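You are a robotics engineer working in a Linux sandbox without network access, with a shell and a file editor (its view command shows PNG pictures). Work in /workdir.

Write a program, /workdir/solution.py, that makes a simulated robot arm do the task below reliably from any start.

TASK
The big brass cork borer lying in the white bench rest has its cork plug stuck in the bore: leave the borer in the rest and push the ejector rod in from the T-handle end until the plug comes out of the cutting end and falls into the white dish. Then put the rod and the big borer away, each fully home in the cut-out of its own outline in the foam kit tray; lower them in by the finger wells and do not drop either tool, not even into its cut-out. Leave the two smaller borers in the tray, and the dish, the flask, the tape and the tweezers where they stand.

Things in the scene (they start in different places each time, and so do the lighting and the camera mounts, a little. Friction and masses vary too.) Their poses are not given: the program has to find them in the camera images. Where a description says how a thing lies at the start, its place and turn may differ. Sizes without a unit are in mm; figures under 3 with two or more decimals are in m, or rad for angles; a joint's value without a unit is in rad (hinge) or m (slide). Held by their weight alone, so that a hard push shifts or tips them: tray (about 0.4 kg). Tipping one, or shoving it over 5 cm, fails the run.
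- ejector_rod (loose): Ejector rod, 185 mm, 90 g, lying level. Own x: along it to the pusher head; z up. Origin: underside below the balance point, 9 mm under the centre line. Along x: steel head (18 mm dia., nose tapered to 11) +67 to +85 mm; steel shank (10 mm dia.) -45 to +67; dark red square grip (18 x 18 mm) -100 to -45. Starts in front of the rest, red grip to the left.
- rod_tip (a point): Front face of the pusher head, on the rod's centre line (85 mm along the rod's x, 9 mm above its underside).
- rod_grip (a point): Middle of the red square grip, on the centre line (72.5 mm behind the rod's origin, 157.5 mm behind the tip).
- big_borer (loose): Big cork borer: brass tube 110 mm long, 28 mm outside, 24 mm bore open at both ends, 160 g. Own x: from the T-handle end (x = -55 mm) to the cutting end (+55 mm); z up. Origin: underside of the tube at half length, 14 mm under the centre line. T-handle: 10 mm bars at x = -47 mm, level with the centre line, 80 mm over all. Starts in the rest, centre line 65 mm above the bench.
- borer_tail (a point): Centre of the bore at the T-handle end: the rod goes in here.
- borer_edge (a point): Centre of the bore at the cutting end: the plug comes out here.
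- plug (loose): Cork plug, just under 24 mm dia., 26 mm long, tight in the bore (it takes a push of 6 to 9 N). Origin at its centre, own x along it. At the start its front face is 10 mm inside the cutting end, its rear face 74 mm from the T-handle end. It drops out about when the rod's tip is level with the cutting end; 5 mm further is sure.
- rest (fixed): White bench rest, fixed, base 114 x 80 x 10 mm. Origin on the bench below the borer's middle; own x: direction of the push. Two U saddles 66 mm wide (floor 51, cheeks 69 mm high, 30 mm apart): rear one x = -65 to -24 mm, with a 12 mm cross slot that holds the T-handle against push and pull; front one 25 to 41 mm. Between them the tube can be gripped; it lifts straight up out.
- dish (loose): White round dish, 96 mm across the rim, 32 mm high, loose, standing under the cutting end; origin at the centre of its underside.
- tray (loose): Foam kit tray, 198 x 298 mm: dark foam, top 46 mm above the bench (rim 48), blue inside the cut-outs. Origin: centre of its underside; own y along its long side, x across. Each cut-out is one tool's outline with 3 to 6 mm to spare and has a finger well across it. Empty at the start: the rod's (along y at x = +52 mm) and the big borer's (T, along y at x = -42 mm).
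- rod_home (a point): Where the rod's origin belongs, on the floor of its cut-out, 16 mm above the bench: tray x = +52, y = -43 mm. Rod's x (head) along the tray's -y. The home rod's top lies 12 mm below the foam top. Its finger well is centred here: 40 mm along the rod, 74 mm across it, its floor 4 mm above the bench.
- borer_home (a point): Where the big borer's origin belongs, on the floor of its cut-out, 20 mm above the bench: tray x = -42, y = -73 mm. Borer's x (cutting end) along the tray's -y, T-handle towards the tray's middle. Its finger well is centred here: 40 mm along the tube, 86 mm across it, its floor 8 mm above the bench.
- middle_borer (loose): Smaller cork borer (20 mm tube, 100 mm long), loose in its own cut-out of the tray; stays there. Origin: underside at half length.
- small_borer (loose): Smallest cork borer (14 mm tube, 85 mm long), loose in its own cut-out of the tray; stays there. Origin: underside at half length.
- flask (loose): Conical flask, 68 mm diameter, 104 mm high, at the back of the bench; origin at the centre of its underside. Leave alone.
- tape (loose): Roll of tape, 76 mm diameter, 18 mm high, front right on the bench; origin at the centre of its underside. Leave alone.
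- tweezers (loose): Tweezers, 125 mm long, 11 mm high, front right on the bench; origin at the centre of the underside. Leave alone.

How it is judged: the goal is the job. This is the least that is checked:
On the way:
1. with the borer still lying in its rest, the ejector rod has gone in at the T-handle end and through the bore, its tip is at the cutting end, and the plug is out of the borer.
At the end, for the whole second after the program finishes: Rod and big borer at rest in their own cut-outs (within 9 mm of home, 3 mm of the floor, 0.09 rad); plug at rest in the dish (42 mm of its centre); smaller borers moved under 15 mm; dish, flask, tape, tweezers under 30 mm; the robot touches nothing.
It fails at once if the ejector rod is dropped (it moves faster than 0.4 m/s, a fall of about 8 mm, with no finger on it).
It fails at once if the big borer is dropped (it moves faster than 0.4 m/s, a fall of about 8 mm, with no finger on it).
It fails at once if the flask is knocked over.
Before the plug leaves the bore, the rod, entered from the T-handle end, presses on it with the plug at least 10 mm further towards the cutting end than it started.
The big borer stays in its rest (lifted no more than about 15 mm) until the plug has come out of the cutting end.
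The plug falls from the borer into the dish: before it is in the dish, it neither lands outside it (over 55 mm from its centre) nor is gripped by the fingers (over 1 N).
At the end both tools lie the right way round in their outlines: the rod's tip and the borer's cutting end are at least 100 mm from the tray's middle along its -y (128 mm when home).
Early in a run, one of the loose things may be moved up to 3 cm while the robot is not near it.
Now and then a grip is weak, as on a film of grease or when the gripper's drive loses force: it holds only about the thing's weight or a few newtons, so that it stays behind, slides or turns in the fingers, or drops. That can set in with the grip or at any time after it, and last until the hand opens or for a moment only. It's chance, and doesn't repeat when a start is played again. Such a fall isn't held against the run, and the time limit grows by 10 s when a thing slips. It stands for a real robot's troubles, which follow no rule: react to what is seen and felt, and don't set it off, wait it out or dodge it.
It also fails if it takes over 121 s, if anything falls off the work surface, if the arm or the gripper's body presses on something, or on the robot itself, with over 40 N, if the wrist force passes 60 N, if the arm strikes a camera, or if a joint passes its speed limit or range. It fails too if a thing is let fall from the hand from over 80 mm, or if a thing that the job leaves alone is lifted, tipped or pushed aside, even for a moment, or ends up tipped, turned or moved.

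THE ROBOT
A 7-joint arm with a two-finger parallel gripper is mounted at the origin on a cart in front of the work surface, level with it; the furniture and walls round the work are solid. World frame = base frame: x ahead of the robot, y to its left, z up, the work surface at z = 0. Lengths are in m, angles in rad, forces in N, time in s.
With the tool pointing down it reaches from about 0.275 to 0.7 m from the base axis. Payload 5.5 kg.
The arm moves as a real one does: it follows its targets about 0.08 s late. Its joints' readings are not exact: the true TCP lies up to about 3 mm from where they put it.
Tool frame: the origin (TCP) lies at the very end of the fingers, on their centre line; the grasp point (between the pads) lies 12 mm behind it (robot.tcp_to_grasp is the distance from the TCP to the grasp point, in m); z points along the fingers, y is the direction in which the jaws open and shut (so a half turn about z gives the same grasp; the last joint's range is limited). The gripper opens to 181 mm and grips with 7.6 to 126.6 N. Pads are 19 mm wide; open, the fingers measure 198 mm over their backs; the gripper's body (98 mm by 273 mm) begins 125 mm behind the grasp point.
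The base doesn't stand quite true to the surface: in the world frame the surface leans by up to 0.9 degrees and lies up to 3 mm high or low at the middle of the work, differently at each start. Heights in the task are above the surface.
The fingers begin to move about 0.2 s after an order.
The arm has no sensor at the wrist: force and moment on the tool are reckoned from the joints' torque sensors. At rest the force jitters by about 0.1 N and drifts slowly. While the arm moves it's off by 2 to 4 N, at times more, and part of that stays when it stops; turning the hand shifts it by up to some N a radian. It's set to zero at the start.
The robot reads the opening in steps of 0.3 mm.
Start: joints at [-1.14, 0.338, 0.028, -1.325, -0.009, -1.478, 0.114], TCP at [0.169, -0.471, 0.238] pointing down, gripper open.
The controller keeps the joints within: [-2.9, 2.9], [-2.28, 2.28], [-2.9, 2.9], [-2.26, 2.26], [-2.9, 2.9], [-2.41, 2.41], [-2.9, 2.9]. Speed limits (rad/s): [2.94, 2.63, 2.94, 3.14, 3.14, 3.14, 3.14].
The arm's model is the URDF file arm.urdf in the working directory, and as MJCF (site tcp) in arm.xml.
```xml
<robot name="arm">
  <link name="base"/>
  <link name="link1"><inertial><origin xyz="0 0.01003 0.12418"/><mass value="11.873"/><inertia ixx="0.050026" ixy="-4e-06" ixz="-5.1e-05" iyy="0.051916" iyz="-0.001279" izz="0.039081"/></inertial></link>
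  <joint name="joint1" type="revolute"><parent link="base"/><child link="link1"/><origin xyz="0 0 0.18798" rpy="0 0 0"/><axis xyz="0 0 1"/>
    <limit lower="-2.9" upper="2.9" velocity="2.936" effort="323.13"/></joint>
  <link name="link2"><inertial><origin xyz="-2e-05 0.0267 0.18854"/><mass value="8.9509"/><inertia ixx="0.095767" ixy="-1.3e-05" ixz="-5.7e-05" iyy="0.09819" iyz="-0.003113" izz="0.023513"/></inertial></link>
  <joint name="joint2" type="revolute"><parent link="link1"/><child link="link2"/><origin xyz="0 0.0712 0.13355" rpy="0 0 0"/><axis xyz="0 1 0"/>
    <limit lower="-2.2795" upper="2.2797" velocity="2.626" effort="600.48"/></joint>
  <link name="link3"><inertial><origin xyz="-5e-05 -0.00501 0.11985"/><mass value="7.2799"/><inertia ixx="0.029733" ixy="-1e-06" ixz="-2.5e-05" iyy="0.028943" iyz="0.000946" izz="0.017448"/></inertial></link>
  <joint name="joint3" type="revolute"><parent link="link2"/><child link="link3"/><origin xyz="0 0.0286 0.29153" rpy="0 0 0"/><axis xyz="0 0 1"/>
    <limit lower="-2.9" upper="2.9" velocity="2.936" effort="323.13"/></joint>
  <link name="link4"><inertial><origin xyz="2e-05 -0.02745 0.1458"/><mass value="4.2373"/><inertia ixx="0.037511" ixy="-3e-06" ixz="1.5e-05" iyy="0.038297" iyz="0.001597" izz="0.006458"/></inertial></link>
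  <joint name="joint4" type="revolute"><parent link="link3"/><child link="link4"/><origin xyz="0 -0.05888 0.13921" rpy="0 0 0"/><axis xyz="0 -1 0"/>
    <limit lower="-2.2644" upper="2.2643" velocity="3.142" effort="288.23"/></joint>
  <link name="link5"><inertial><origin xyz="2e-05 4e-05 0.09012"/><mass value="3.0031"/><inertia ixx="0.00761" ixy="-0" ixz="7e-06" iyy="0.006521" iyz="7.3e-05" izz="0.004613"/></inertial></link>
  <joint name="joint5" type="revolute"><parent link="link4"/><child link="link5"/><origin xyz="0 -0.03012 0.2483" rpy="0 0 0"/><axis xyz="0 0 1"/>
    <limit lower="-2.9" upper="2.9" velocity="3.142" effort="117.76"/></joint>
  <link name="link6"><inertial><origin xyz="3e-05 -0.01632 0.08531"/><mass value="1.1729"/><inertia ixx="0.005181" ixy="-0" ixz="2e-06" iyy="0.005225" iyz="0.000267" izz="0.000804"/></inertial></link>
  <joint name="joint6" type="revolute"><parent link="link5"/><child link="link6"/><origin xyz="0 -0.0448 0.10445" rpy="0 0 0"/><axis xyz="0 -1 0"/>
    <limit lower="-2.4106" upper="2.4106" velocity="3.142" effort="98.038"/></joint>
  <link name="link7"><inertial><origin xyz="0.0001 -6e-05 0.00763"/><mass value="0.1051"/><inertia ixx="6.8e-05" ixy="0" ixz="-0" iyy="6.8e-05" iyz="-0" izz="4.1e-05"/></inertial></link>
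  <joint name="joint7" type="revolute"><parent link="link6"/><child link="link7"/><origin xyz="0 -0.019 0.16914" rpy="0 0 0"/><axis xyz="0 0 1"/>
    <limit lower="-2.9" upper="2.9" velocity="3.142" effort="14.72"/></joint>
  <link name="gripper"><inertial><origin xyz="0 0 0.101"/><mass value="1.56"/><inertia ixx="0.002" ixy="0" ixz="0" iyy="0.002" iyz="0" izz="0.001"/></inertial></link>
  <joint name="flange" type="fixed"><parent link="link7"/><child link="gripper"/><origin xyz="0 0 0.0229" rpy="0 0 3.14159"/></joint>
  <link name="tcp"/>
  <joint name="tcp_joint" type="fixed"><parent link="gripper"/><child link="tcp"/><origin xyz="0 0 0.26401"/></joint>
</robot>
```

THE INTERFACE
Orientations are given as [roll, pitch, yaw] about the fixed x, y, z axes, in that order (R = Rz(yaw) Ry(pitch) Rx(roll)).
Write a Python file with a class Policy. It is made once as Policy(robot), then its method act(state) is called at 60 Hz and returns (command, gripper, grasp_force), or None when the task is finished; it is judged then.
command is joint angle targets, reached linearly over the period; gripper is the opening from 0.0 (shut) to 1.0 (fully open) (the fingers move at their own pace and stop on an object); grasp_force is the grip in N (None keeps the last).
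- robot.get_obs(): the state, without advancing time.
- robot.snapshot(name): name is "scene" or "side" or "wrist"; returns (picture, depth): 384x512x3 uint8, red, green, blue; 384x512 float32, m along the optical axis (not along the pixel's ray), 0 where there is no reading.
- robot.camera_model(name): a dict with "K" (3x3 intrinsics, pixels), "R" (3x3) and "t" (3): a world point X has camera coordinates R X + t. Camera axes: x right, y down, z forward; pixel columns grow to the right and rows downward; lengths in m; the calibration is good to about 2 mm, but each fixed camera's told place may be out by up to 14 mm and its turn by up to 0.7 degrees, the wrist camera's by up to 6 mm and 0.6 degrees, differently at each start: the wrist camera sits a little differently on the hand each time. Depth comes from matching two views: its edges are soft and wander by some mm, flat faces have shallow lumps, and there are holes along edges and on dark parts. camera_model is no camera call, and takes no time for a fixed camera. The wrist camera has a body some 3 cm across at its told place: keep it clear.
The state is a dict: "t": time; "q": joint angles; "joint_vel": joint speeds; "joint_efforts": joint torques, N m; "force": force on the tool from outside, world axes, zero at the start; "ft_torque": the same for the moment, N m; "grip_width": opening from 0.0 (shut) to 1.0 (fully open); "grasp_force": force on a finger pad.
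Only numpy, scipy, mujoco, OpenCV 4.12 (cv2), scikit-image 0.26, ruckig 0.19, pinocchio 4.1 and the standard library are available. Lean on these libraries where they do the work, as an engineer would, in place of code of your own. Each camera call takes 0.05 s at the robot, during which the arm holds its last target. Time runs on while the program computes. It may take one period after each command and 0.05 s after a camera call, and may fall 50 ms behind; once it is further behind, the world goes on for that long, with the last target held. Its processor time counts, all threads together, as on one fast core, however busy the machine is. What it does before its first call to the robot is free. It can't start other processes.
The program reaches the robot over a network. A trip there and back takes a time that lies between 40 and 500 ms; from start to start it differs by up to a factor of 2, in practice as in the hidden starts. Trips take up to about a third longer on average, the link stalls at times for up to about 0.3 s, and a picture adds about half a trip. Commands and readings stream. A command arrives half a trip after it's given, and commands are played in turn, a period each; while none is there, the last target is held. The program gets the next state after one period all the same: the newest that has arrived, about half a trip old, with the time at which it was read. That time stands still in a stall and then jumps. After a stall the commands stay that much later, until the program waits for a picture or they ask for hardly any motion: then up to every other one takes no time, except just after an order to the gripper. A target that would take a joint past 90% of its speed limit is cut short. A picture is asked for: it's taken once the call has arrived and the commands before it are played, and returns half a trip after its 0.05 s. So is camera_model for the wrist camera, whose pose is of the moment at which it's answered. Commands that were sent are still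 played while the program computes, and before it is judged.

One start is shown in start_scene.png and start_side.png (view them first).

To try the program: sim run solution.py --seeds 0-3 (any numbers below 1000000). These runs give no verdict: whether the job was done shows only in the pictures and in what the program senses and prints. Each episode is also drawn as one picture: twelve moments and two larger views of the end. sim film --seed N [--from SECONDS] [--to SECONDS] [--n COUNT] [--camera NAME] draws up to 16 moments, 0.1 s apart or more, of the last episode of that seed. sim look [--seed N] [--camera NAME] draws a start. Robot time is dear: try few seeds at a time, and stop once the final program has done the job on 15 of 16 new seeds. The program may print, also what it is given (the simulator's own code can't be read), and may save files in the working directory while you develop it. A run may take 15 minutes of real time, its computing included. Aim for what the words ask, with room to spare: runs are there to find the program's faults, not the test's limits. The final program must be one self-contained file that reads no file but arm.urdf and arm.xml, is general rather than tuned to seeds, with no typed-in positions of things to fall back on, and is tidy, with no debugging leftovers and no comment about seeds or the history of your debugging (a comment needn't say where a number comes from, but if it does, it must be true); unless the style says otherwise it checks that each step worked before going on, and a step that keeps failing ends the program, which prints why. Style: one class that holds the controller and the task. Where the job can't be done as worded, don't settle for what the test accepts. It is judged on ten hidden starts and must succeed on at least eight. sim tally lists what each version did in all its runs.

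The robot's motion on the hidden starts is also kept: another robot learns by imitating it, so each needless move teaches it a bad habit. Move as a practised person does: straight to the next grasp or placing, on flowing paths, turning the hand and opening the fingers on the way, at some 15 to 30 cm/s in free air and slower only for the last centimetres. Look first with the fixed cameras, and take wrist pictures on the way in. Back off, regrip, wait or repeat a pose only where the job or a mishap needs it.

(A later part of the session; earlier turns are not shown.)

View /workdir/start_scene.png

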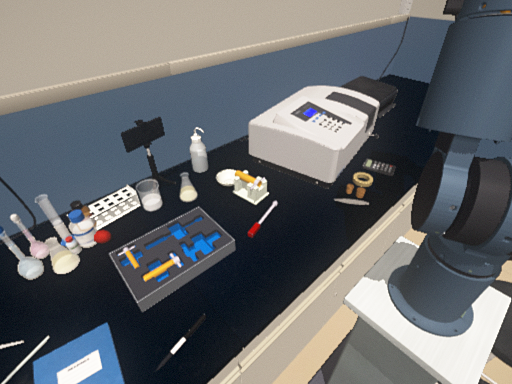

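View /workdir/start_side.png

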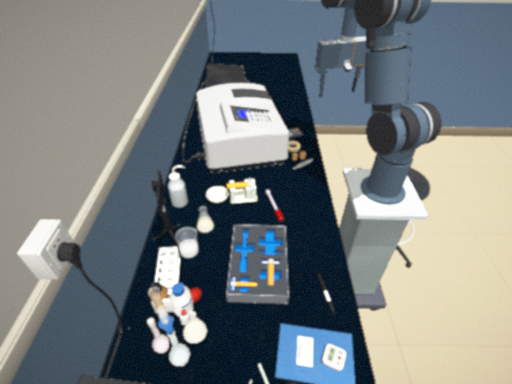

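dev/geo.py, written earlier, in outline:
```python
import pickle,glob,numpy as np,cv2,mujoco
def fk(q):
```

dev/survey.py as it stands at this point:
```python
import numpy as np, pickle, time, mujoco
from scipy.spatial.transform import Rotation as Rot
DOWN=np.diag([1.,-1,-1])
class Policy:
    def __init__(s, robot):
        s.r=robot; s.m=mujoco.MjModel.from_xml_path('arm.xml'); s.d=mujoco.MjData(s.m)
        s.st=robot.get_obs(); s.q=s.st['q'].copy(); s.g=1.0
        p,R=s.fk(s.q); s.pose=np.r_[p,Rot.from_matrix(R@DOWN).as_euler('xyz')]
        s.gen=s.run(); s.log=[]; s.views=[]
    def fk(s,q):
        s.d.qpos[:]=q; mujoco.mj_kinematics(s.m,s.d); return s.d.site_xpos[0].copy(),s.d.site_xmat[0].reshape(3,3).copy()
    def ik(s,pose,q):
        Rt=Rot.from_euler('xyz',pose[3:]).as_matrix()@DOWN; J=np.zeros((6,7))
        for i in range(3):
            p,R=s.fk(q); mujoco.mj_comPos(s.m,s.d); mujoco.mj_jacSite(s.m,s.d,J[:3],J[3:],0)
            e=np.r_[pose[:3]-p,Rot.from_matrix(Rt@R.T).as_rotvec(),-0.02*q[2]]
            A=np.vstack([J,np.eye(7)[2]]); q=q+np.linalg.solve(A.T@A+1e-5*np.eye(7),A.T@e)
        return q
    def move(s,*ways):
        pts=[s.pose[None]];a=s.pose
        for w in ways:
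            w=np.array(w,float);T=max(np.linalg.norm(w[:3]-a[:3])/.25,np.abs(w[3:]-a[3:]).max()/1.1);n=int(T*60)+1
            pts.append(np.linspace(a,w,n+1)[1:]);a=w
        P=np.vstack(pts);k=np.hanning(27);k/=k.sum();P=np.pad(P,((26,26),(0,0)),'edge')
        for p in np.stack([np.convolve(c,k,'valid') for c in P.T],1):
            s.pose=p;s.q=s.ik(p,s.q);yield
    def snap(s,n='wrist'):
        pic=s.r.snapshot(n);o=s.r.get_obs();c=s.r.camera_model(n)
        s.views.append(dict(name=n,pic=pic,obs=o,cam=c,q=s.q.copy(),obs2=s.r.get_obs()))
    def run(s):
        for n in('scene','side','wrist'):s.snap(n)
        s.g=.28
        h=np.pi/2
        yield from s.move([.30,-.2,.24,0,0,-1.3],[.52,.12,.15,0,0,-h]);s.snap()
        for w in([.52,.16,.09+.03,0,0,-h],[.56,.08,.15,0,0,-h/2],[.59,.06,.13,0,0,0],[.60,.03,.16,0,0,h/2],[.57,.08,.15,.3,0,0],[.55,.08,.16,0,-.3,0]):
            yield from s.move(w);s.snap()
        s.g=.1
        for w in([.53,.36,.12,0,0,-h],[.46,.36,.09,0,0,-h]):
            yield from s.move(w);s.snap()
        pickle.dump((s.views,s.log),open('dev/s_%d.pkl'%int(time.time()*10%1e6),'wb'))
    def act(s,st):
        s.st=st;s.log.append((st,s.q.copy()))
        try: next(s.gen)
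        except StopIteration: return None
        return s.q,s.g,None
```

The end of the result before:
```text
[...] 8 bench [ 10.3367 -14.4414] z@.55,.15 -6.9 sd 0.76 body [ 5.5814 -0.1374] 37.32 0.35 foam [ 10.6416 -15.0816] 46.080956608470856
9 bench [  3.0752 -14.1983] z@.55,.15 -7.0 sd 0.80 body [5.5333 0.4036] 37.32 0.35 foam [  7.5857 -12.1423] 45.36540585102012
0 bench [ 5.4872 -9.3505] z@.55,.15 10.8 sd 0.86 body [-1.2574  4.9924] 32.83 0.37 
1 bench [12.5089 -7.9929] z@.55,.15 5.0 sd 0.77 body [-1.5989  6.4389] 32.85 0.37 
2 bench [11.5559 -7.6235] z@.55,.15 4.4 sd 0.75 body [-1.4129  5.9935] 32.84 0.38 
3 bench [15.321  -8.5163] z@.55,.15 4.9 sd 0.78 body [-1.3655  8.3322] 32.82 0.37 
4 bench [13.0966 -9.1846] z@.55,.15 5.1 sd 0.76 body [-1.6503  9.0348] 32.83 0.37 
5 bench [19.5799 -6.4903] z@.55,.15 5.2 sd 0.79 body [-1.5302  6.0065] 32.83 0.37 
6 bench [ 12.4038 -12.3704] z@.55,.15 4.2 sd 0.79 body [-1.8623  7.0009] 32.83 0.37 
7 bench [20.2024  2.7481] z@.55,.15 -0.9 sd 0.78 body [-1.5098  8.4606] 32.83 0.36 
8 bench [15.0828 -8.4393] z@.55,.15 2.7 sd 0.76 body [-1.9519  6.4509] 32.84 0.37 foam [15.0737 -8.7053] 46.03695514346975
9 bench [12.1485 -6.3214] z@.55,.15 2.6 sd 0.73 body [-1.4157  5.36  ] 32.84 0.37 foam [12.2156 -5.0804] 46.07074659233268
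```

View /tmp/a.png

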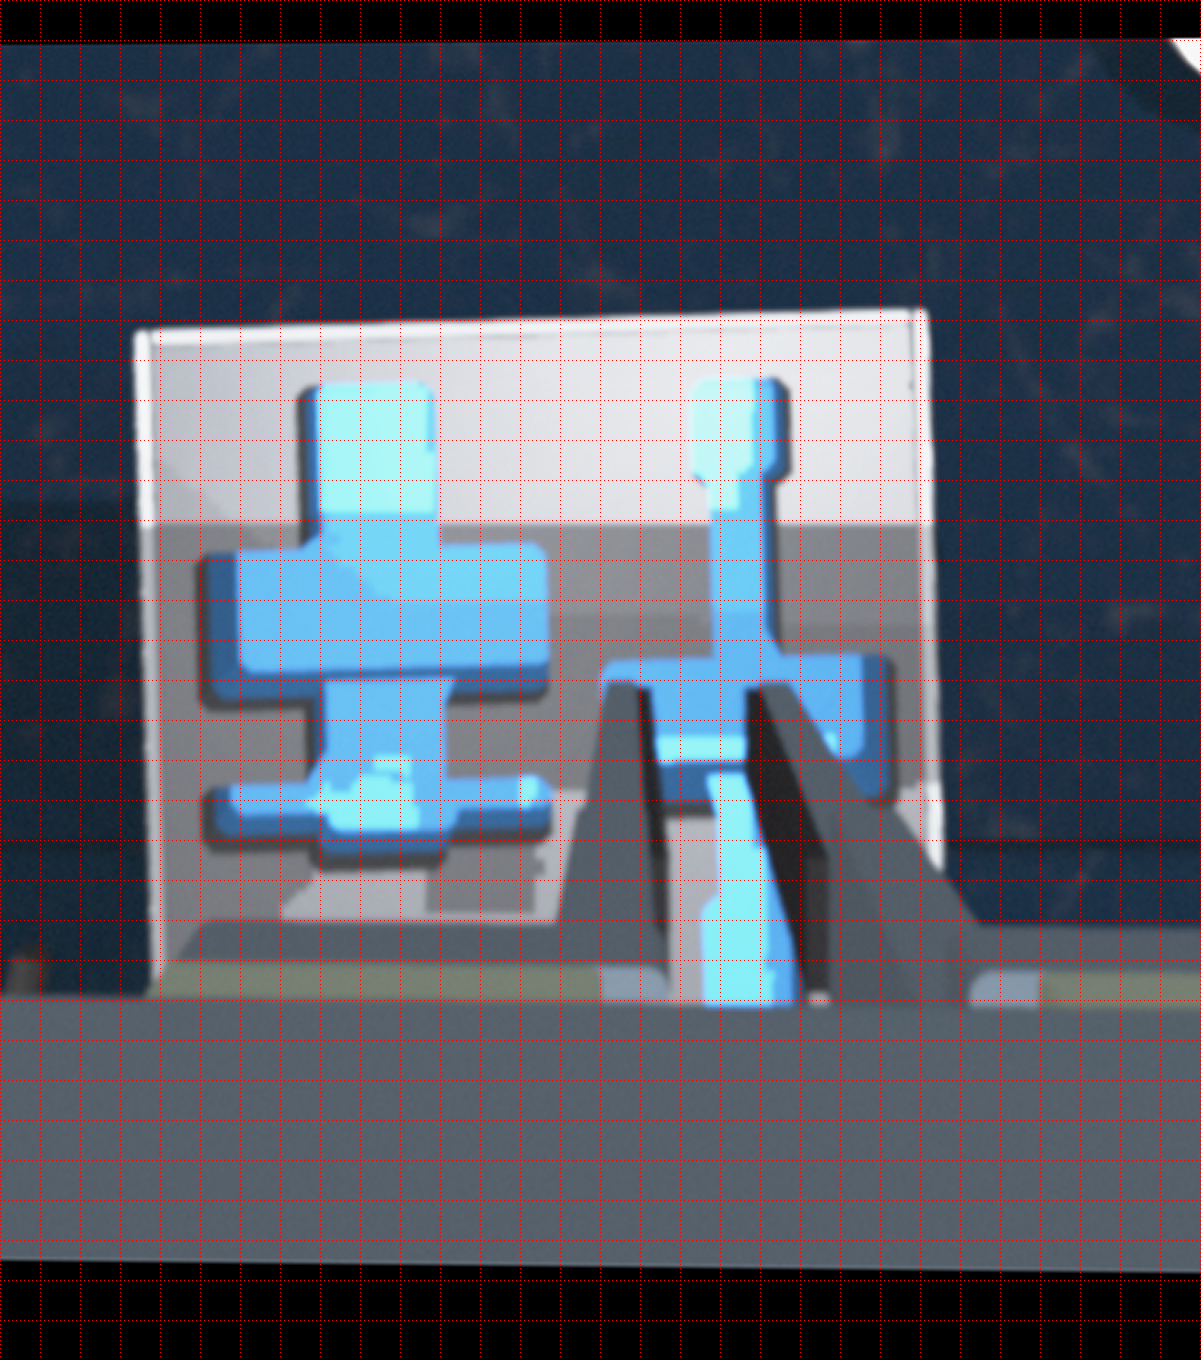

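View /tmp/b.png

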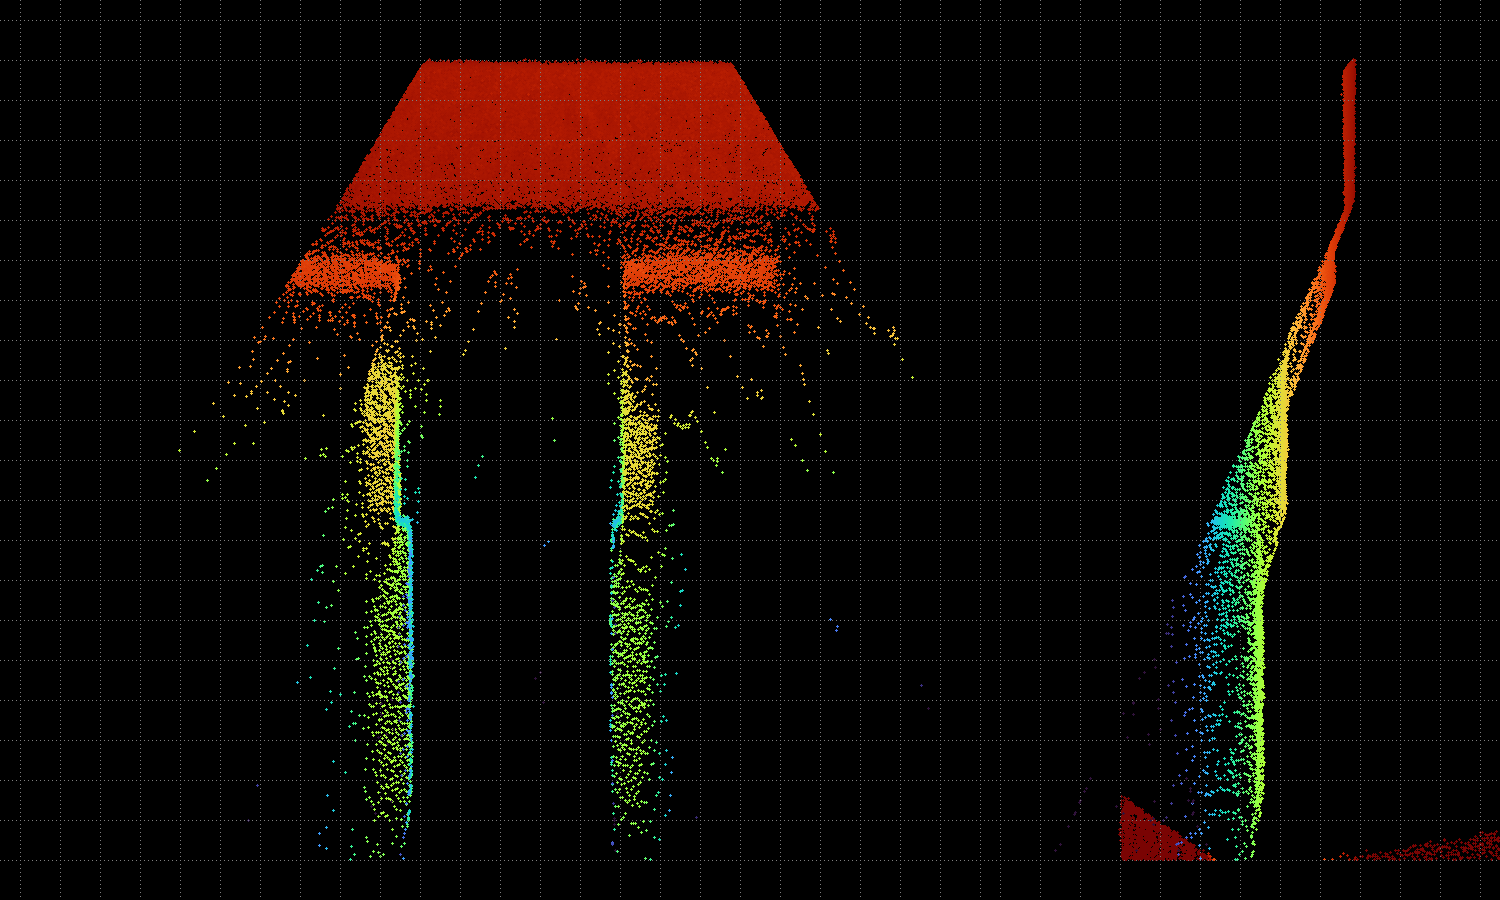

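```bash
cd /workdir; cat > /tmp/v5.py <<'E'
import sys;sys.path.insert(0,'dev')
from geo import *
fs=sorted(glob.glob('dev/s_*.pkl'))
def plane(P,n,d,tols):
    for t in tols:
        k=abs(P@n-d)<t;c=P[k].mean(0);n2=np.linalg.svd(P[k]-c,full_matrices=False)[2][2];n=n2*np.sign(n2@n);d=c@n
    return n,d,np.std(P[k]@n-d)
rows=[]
for f in fs:
  V,L=pickle.load(open(f,'rb'));ims=[]
  for i in (3,4,7,10):
    v=V[i];im,dep=v['pic'];P=cloud(dep,v['cam']);Q=P[::3,::3][dep[::3,::3]>0]
    n,dd,s=plane(Q,np.array([0,0,1.]),0,(.015,.005,.002,.002))
    r=P@n-dd; r[r>.03]-=.046;k=(abs(r)<.005)&(dep>0);r=cv2.blur(r*k,(7,7))/(1e-6+cv2.blur(k*1.,(7,7)))
    a=cv2.applyColorMap(np.clip(r/.003*128+128,0,255).astype(np.uint8),cv2.COLORMAP_TURBO);a[~k]=0;ims.append(a[:300])
  rows.append(np.hstack(ims))
cv2.imwrite('/tmp/a.png',np.vstack(rows))
E
python /tmp/v5.py
```

View /tmp/a.png

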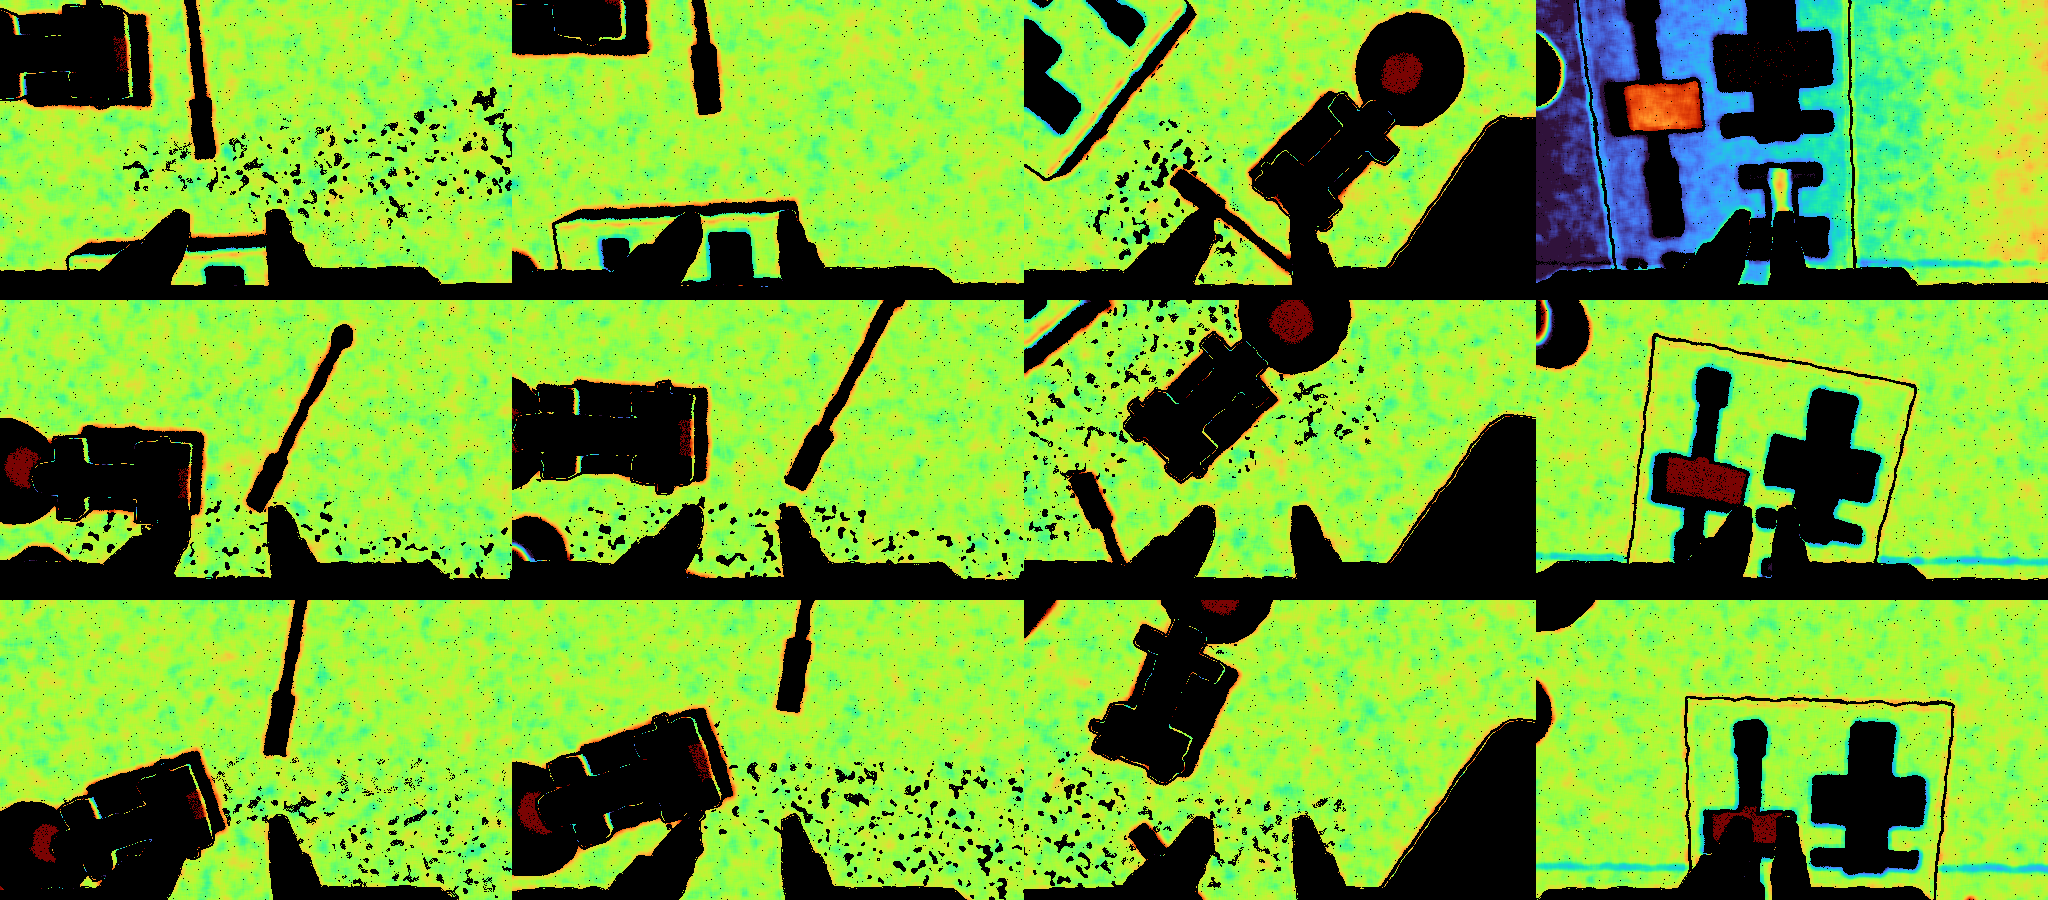

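```bash
cd /workdir; python - <<'E'
s=open('dev/survey.py').read()
a=s.index('    def run(s):');b=s.index('    def act(')
s=s[:a]+'''    def hold(s,T):
        for i in range(int(T*60)): yield
    def run(s):
        for n in('scene','side','wrist'):s.snap(n)
        s.g=.21
        h=np.pi/2
        yield from s.move([.30,-.2,.24,0,0,-1.3],[.53,.12,.16,0,0,-h]);yield from s.hold(.6);s.snap()
        for w in([.56,.07,.16,0,0,0],[.58,.0,.17,0,0,h],[.40,.12,.10,0,0,0]):
            yield from s.move(w);yield from s.hold(.6);s.snap()
        yield from s.move([.38,.12,.016,0,0,0]);yield from s.hold(.6);s.snap()
        f0=s.st['force'][2]
        while s.st['force'][2]-f0<7 and s.pose[2]>-.015:
            s.pose=s.pose-[0,0,.005/60,0,0,0];s.q=s.ik(s.pose,s.q);yield
        yield from s.hold(.3)
        yield from s.move([.38,.12,.04,0,0,0]);yield from s.hold(.3)
        pickle.dump((s.views,s.log),open('dev/t_%d.pkl'%int(time.time()*10%1e6),'wb'))
'''+s[b:]
open('dev/survey2.py','w').write(s)
E
sim run dev/survey2.py --seeds 7-8
cat > /tmp/v6.py <<'E'
import sys;sys.path.insert(0,'dev')
from geo import *
np.set_printoptions(precision=2,linewidth=200)
for f in sorted(glob.glob('dev/t_*.pkl')):
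  V,L=pickle.load(open(f,'rb'));print(f)
  for v in V[3:]: print((v['obs']['q']-v['q'])*1e3,(v['obs2']['q']-v['obs']['q'])*1e3)
  for st,q in [l for l in L if l[0]['t']>V[-1]['obs2']['t']][::8]: print('%.2f'%st['t'],fk(q)[0]*1e3,fk(st['q'])[0]*1e3,st['force'])
V,L=pickle.load(open(f,'rb'))
for st,q in L[:130:6]: print('%.2f %.1f'%(st['t'],st['grip_width']*181),end='; ')
E
python /tmp/v6.py
```

```text
seed 7: stopped at 20.73 s: the force at the wrist passed 60 N (20.73 s)
  peaks (forces smoothed over 0.04 s; joint_speed as a share of its limit): {'wrist_N': 60.72, 'joint_speed': 0.44}
seed 8: stopped at 22.92 s: the force at the wrist passed 60 N (22.92 s)
  peaks (forces smoothed over 0.04 s; joint_speed as a share of its limit): {'wrist_N': 60.5, 'joint_speed': 0.43}
seed 7 drawn, picture: /workdir/pics/film_7_7.png
seed 8 drawn, picture: /workdir/pics/film_7_8.png
2 run
Traceback (most recent call last):
  File "/tmp/v6.py", line 8, in <module>
    V,L=pickle.load(open(f,'rb'))
                         ^
NameError: name 'f' is not defined. Did you mean: 'fk'?
```

View /workdir/pics/film_7_7.png

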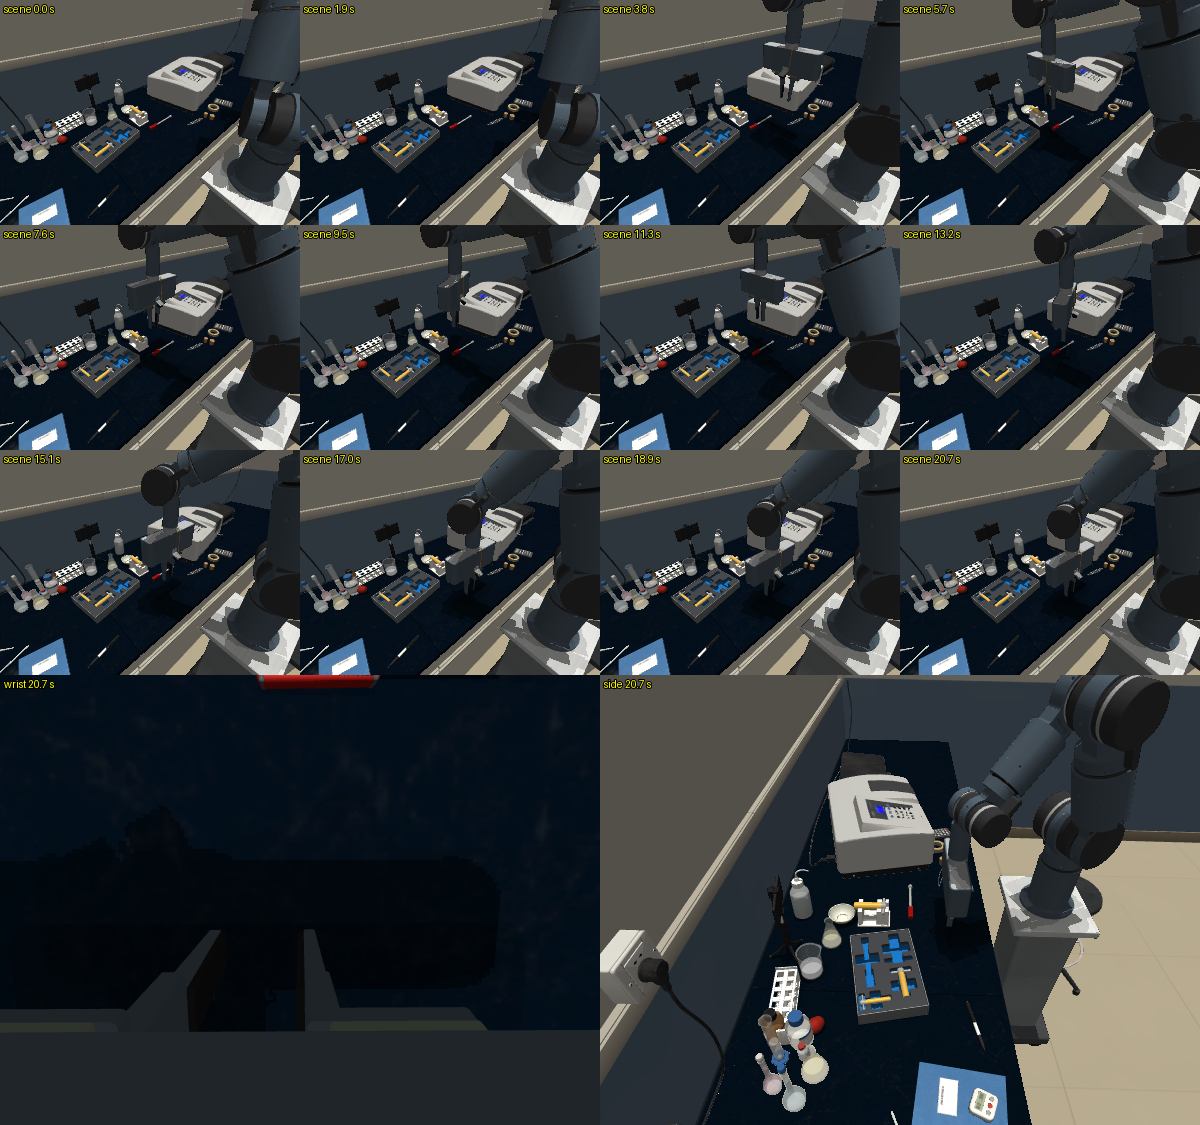

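```bash
cd /workdir; python - <<'E'
s=open('dev/survey2.py').read()
a=s.index("        yield from s.move([.38,.12,.016");b=s.index('    def act(')
s=s[:a]+'''        yield from s.move([.38,.12,.016,0,0,0]);yield from s.hold(.6);s.snap()
        name='dev/t_%d.pkl'%int(time.time()*10%1e6)
        pickle.dump((s.views,s.log),open(name,'wb'))
        v=s.views[-1];c=v['cam'];d=np.median(v['pic'][1][170:195,220:250]);X=c['R'].T@(np.array([-22/413,-10/413,1])*d-c['t'])
        yield from s.move([.38,.12,X[2]+.008,0,0,0]);yield from s.hold(.6)
        f0=s.st['force'][2]
        while s.st['force'][2]-f0<5 and s.pose[2]>X[2]-.008:
            f0+=.01*(s.st['force'][2]-f0)
            s.pose=s.pose-[0,0,.0015/60,0,0,0];s.q=s.ik(s.pose,s.q);yield
        for i in range(10):
            s.pose=s.pose+[0,0,.0003,0,0,0];s.q=s.ik(s.pose,s.q);yield
        yield from s.move([.38,.12,.04,0,0,0]);yield from s.hold(.3)
        pickle.dump((s.views,s.log),open(name,'wb'))
'''+s[b:]
open('dev/survey2.py','w').write(s)
E
sim run dev/survey2.py --seeds 7-8; sed -i 's/\[::8\]/[::12]/' /tmp/v6.py; python /tmp/v6.py
```

```text
seed 7: ran (25.88 s)
  peaks (forces smoothed over 0.04 s; joint_speed as a share of its limit): {'wrist_N': 17.12, 'joint_speed': 0.44}
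seed 8: ran (28.5 s)
  peaks (forces smoothed over 0.04 s; joint_speed as a share of its limit): {'wrist_N': 25.22, 'joint_speed': 0.43}
seed 7 drawn, picture: /workdir/pics/film_9_7.png
seed 8 drawn, picture: /workdir/pics/film_9_8.png
2 run
dev/t_189625.pkl
[ 1.07 -0.83 -0.6  -0.17  0.39  0.13 -0.08] [-0.93 -0.    0.01  0.11 -0.   -0.07  0.05]
[-0.48 -0.04 -0.58  0.06  0.39  0.    0.09] [ 0.    0.03 -0.01  0.    0.    0.01 -0.05]
[ 0.02  0.33 -0.58 -0.28  0.39 -0.02 -0.03] [-0.03  0.    0.    0.01  0.01 -0.   -0.01]
[-0.04  0.07  0.47  0.29  0.38 -0.21 -0.12] [ 0.05 -0.    0.01 -0.19  0.01  0.14  0.07]
[ 0.27 -0.65  0.49 -0.89 -0.49 -0.02  0.01] [-0.01  0.64 -0.   -0.    0.01 -0.01 -0.  ]
16.75 [380. 120.  16.] [379.44 119.94  15.78] [-3.58  2.69  0.38]
16.96 [380.   120.    12.44] [379.44 119.94  15.79] [-3.48  2.64  0.55]
17.17 [380.   120.     6.86] [380.37 120.38  15.44] [-4.57  1.5   0.99]
17.35 [380.   120.     6.79] [383.37 121.8   10.05] [-3.74  2.    1.34]
17.56 [380.   120.     6.79] [380.14 120.27   6.15] [-2.25  1.58  0.22]
17.76 [380.   120.     6.79] [379.75 120.09   5.99] [-2.19  1.51 -0.05]
17.95 [380.   120.     6.59] [379.5  119.98   5.9 ] [-2.42  1.94 -0.12]
18.14 [380.   120.     6.29] [379.38 119.93   5.86] [-2.41  1.98  0.12]
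18.36 [380.   120.     5.99] [380.01 120.21   6.27] [-2.68  1.28  0.33]
18.57 [380.   120.     5.69] [380.12 120.28   6.21] [-2.78  1.29  0.16]
18.76 [380.   120.     5.39] [380.28 120.35   6.14] [-3.05  1.19  0.36]
18.97 [380.   120.     5.09] [380.44 120.42   6.06] [-3.    0.61  0.16]
19.17 [380.   120.     4.79] [380.6  120.5    5.99] [-2.89  0.81 -0.5 ]
19.37 [380.   120.     4.49] [380.76 120.57   5.92] [-2.66  1.14 -0.11]
19.55 [380.   120.     4.19] [380.47 120.44   5.24] [-2.52  1.27 -0.67]
19.77 [380.   120.     3.89] [380.08 120.13   4.35] [-3.26  2.01 -0.41]
19.97 [380.   120.     3.59] [380.13 119.74   4.09] [-3.45  1.78 -0.45]
20.17 [380.   120.     3.29] [380.11 119.73   3.75] [-3.08  1.91 -0.02]
20.37 [380.   120.     2.99] [380.1  119.73   3.44] [-2.48  2.02 -0.2 ]
20.56 [380.   120.     2.69] [380.09 119.72   3.16] [-2.98  1.88  0.45]
20.76 [380.   120.     2.39] [380.09 119.72   2.86] [-3.1   1.61  0.43]
20.96 [380.   120.     2.09] [380.09 119.72   2.56] [-2.96  1.96  0.52]
21.16 [380.   120.     1.79] [379.94 119.95   2.22] [-3.59  1.56  1.2 ]
21.36 [380.   120.     1.49] [379.94 119.94   1.92] [-3.51  1.23  1.  ]
21.57 [380.   120.     1.19] [379.94 119.94   1.61] [-3.27  1.37  1.19]
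21.77 [380.   120.     0.89] [379.99 119.8    1.3 ] [-3.01  1.64  0.95]
21.94 [380.   120.     0.59] [380.02 119.7    1.06] [-2.61  1.8   0.91]
22.17 [380.   120.     0.29] [380.02 119.7    0.7 ] [-2.81  1.53  0.47]
22.37 [380.   120.    -0.01] [380.02 119.7    0.4 ] [-2.87  1.43  0.83]
22.56 [380.   120.    -0.31] [380.02 119.71   0.13] [-2.76  1.8   0.87]
22.76 [380.   120.    -0.61] [380.02 119.7   -0.18] [-2.43  1.94  0.97]
22.95 [380.   120.    -0.91] [380.04 119.7   -0.46] [-2.61  1.85  1.03]
23.17 [380.   120.    -1.21] [380.02 119.7   -0.8 ] [-2.53  1.98  1.24]
23.34 [380.   120.     0.12] [380.03 119.7   -0.94] [-3.96  1.86  9.37]
23.54 [380.   120.     2.04] [380.05 119.7   -0.99] [-6.69  1.64 17.33]
23.76 [380.   120.    20.81] [380.   119.68  -0.98] [-1.59  3.   14.87]
23.97 [380.   120.    39.58] [372.16 116.02   4.19] [-4.37  1.46 -3.73]
24.17 [380. 120.  40.] [376.81 118.2   33.34] [-2.44  1.79  0.99]
24.36 [380. 120.  40.] [378.81 119.14  39.46] [-4.03  1.73 -0.59]
dev/t_189683.pkl
[ 1.2  -1.69 -0.19 -0.39 -0.29  0.21 -0.02] [-0.26  0.47 -0.    0.34  0.85 -0.15  0.  ]
[-0.56  0.44 -0.19  0.16  0.56 -0.07  0.08] [-0.   -0.    0.01  0.01  0.    0.   -0.07]
[ 0.03 -0.06 -0.17 -0.04  0.56  0.01 -0.  ] [-0.03  0.06  0.    0.03  0.   -0.01  0.  ]
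[ 0.    0.13 -0.25  0.2  -0.33 -0.16 -0.09] [ 0.02 -0.11  0.   -0.16 -0.01  0.12  0.06]
[ 0.27 -0.07 -0.23 -0.84 -0.35 -0.02  0.01] [-0.    0.05  0.    0.   -0.01 -0.01 -0.  ]
18.89 [380. 120.  16.] [379.5  119.65  15.83] [ 7.89  1.25 -0.26]
19.09 [380.   120.    13.24] [379.5  119.64  15.83] [ 8.    1.13 -0.51]
19.29 [380.   120.     7.38] [379.5  119.64  15.83] [ 7.77  0.88 -0.01]
19.50 [380.   120.     7.23] [382.26 120.95  13.95] [7.03 1.77 0.37]
19.68 [380.   120.     7.23] [382.   120.82   7.96] [6.82 1.6  0.57]
19.89 [380.   120.     7.23] [380.3  120.03   6.77] [7.15 1.97 0.37]
20.09 [380.   120.     7.05] [379.79 119.79   6.58] [7.09 1.78 0.19]
20.29 [380.   120.     6.75] [379.61 119.7    6.51] [ 7.52  1.87 -0.03]
20.50 [380.   120.     6.45] [379.42 119.6    6.44] [7.14 1.04 0.11]
20.69 [380.   120.     6.15] [379.79 119.79   6.36] [ 7.26  1.69 -0.46]
20.89 [380.   120.     5.85] [379.92 119.85   6.28] [ 6.93  1.5  -0.09]
21.09 [380.   120.     5.55] [380.09 119.92   6.2 ] [6.94 1.23 0.11]
21.27 [380.   120.     5.25] [380.16 120.35   6.09] [ 7.18  0.79 -0.45]
21.50 [380.   120.     4.95] [380.34 120.52   6.  ] [ 7.09  1.03 -0.49]
21.70 [380.   120.     4.65] [380.35 120.81   5.89] [ 6.89  0.68 -0.51]
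21.88 [380.   120.     4.35] [380.51 120.88   5.83] [ 6.8   0.62 -0.12]
22.10 [380.   120.     4.05] [380.54 120.91   5.54] [6.42 0.39 0.31]
22.29 [380.   120.     3.75] [379.96 120.63   4.48] [6.31 0.35 0.49]
22.50 [380.   120.     3.45] [379.86 120.58   4.01] [7.24 0.81 0.23]
22.68 [380.   120.     3.15] [379.86 120.58   3.72] [7.29 0.59 0.36]
22.88 [380.   120.     2.85] [379.83 120.57   3.38] [6.88 0.55 0.86]
23.10 [380.   120.     2.55] [379.84 120.57   3.08] [6.82 0.86 1.38]
23.30 [380.   120.     2.25] [379.83 120.57   2.77] [6.94 0.85 1.05]
23.49 [380.   120.     1.95] [379.83 120.56   2.47] [7.01 0.94 0.95]
23.68 [380.   120.     1.65] [379.91 120.32   2.18] [6.69 0.6  0.72]
23.88 [380.   120.     1.35] [379.91 120.32   1.91] [6.55 0.57 0.93]
24.10 [380.   120.     1.05] [379.9  120.32   1.58] [7.32 0.4  0.93]
24.27 [380.   120.     0.75] [379.92 120.33   1.35] [7.06 0.61 0.68]
24.50 [380.   120.     0.45] [379.98 119.78   1.03] [7.18 0.71 0.86]
24.66 [380.   120.     0.15] [380.   119.78   0.8 ] [7.6  0.44 1.08]
24.88 [380.   120.    -0.15] [380.   119.78   0.45] [7.7  0.67 1.07]
25.08 [380.   120.    -0.45] [379.98 119.77   0.14] [7.93 0.91 1.1 ]
25.30 [380.   120.    -0.75] [379.98 119.78  -0.2 ] [8.09 1.01 1.12]
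25.50 [380.   120.    -1.05] [379.99 119.78  -0.45] [7.89 1.02 1.3 ]
25.68 [380.   120.    -1.35] [379.99 119.77  -0.74] [7.96 0.13 1.1 ]
25.90 [380.  120.    0.3] [380.01 119.74  -0.89] [ 3.4   3.93 14.1 ]
26.06 [380.   120.     2.27] [380.01 119.74  -0.91] [ 3.15  4.43 21.14]
26.29 [380.   120.    23.37] [380.02 119.75  -0.93] [ 0.55  4.14 25.22]
26.49 [380.   120.    39.79] [379.99 119.74  -0.92] [ 5.35  5.61 21.3 ]
26.70 [380. 120.  40.] [373.64 116.72   1.84] [ 6.5   1.37 -3.11]
0.00 180.9; 1.93 180.9; 2.02 180.9; 2.10 180.9; 2.20 180.9; 2.20 180.9; 2.20 180.9; 2.52 152.2; 2.62 130.3; 2.72 110.4; 2.79 94.0; 2.92 66.9; 3.02 45.6; 3.12 38.8; 3.23 38.0; 3.32 38.0; 3.39 38.0; 3.52 38.0; 3.62 38.0; 3.72 38.0; 3.83 38.0; 3.91 38.0;
```

```bash
cd /workdir; cat > dev/plot.py <<'E'
import numpy as np,cv2
COL=[(0,0,220),(0,160,0),(220,0,0),(0,150,220),(200,0,200),(160,160,0),(0,0,0)]
def plot(t,Y,lim,title='',w=1800,h=220,step=None):
    o=np.full((h,w,3),255,np.uint8);Y=np.asarray(Y).reshape(len(t),-1)
    X=lambda a:(a-t[0])/(t[-1]-t[0])*(w-1)
    for s in np.arange(np.ceil(t[0]),t[-1]):
        cv2.line(o,(int(X(s)),0),(int(X(s)),h),(225,)*3);cv2.putText(o,'%d'%s,(int(X(s)),h-3),0,.4,(90,)*3)
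    for g in np.arange(-lim,lim*1.001,step or lim/2):
        y=int(h/2-g/lim*h/2);cv2.line(o,(0,y),(w,y),(170,)*3 if abs(g)<1e-9 else (225,)*3)
    for i in range(Y.shape[1]):
        cv2.polylines(o,[np.c_[X(t),np.clip(h/2-Y[:,i]/lim*h/2,-5,h+5)].astype(np.int32)],False,COL[i],1,cv2.LINE_AA)
    cv2.putText(o,title+' +-%g'%lim,(5,14),0,.5,(0,0,0));o[-1]=0
    return o
E
cat > /tmp/v7.py <<'E'
import sys;sys.path.insert(0,'dev')
from geo import *;from plot import plot
f=sorted(glob.glob('dev/t_*.pkl'))[0]
V,L=pickle.load(open(f,'rb'))
t=np.array([l[0]['t'] for l in L]);Q=np.array([l[0]['q'] for l in L]);C=np.array([l[1] for l in L]);W=np.array([l[0]['joint_vel'] for l in L])
cuts=[0]+[np.searchsorted(t,v['obs']['t']) for v in V[3:]]+[len(t)]
E=[];VV=[];T=[]
for a,b in zip(cuts,cuts[1:]):
    tc=np.arange(b-a)/60+t[a]
    best=min(np.arange(0,.8,.002),key=lambda lag:np.sum(np.abs(np.interp(t[a:b]-lag,tc,C[a:b,5])-Q[a:b,5])+np.abs(np.interp(t[a:b]-lag,tc,C[a:b,6])-Q[a:b,6])))
    print(best)
    E.append(np.stack([np.interp(t[a:b]-best,tc,C[a:b,j])-Q[a:b,j] for j in range(7)],1))
    VV.append(np.stack([np.interp(t[a:b]-best,tc,np.gradient(C[a:b,j])*60) for j in range(7)],1))
E=np.vstack(E);VV=np.vstack(VV)
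cv2.imwrite('/tmp/a.png',np.vstack([plot(t,np.c_[E[:,j]*1e3,VV[:,j]*30,W[:,j]*30],16,'j%d err mrad(red), cmd vel*30(green), vel(blue)'%(j+1),h=250,step=4) for j in (0,1,3,5,6)]))
E
python /tmp/v7.py
```

View /tmp/a.png

```text
0.798
0.292
0.28
0.358
0.32
0.298
```

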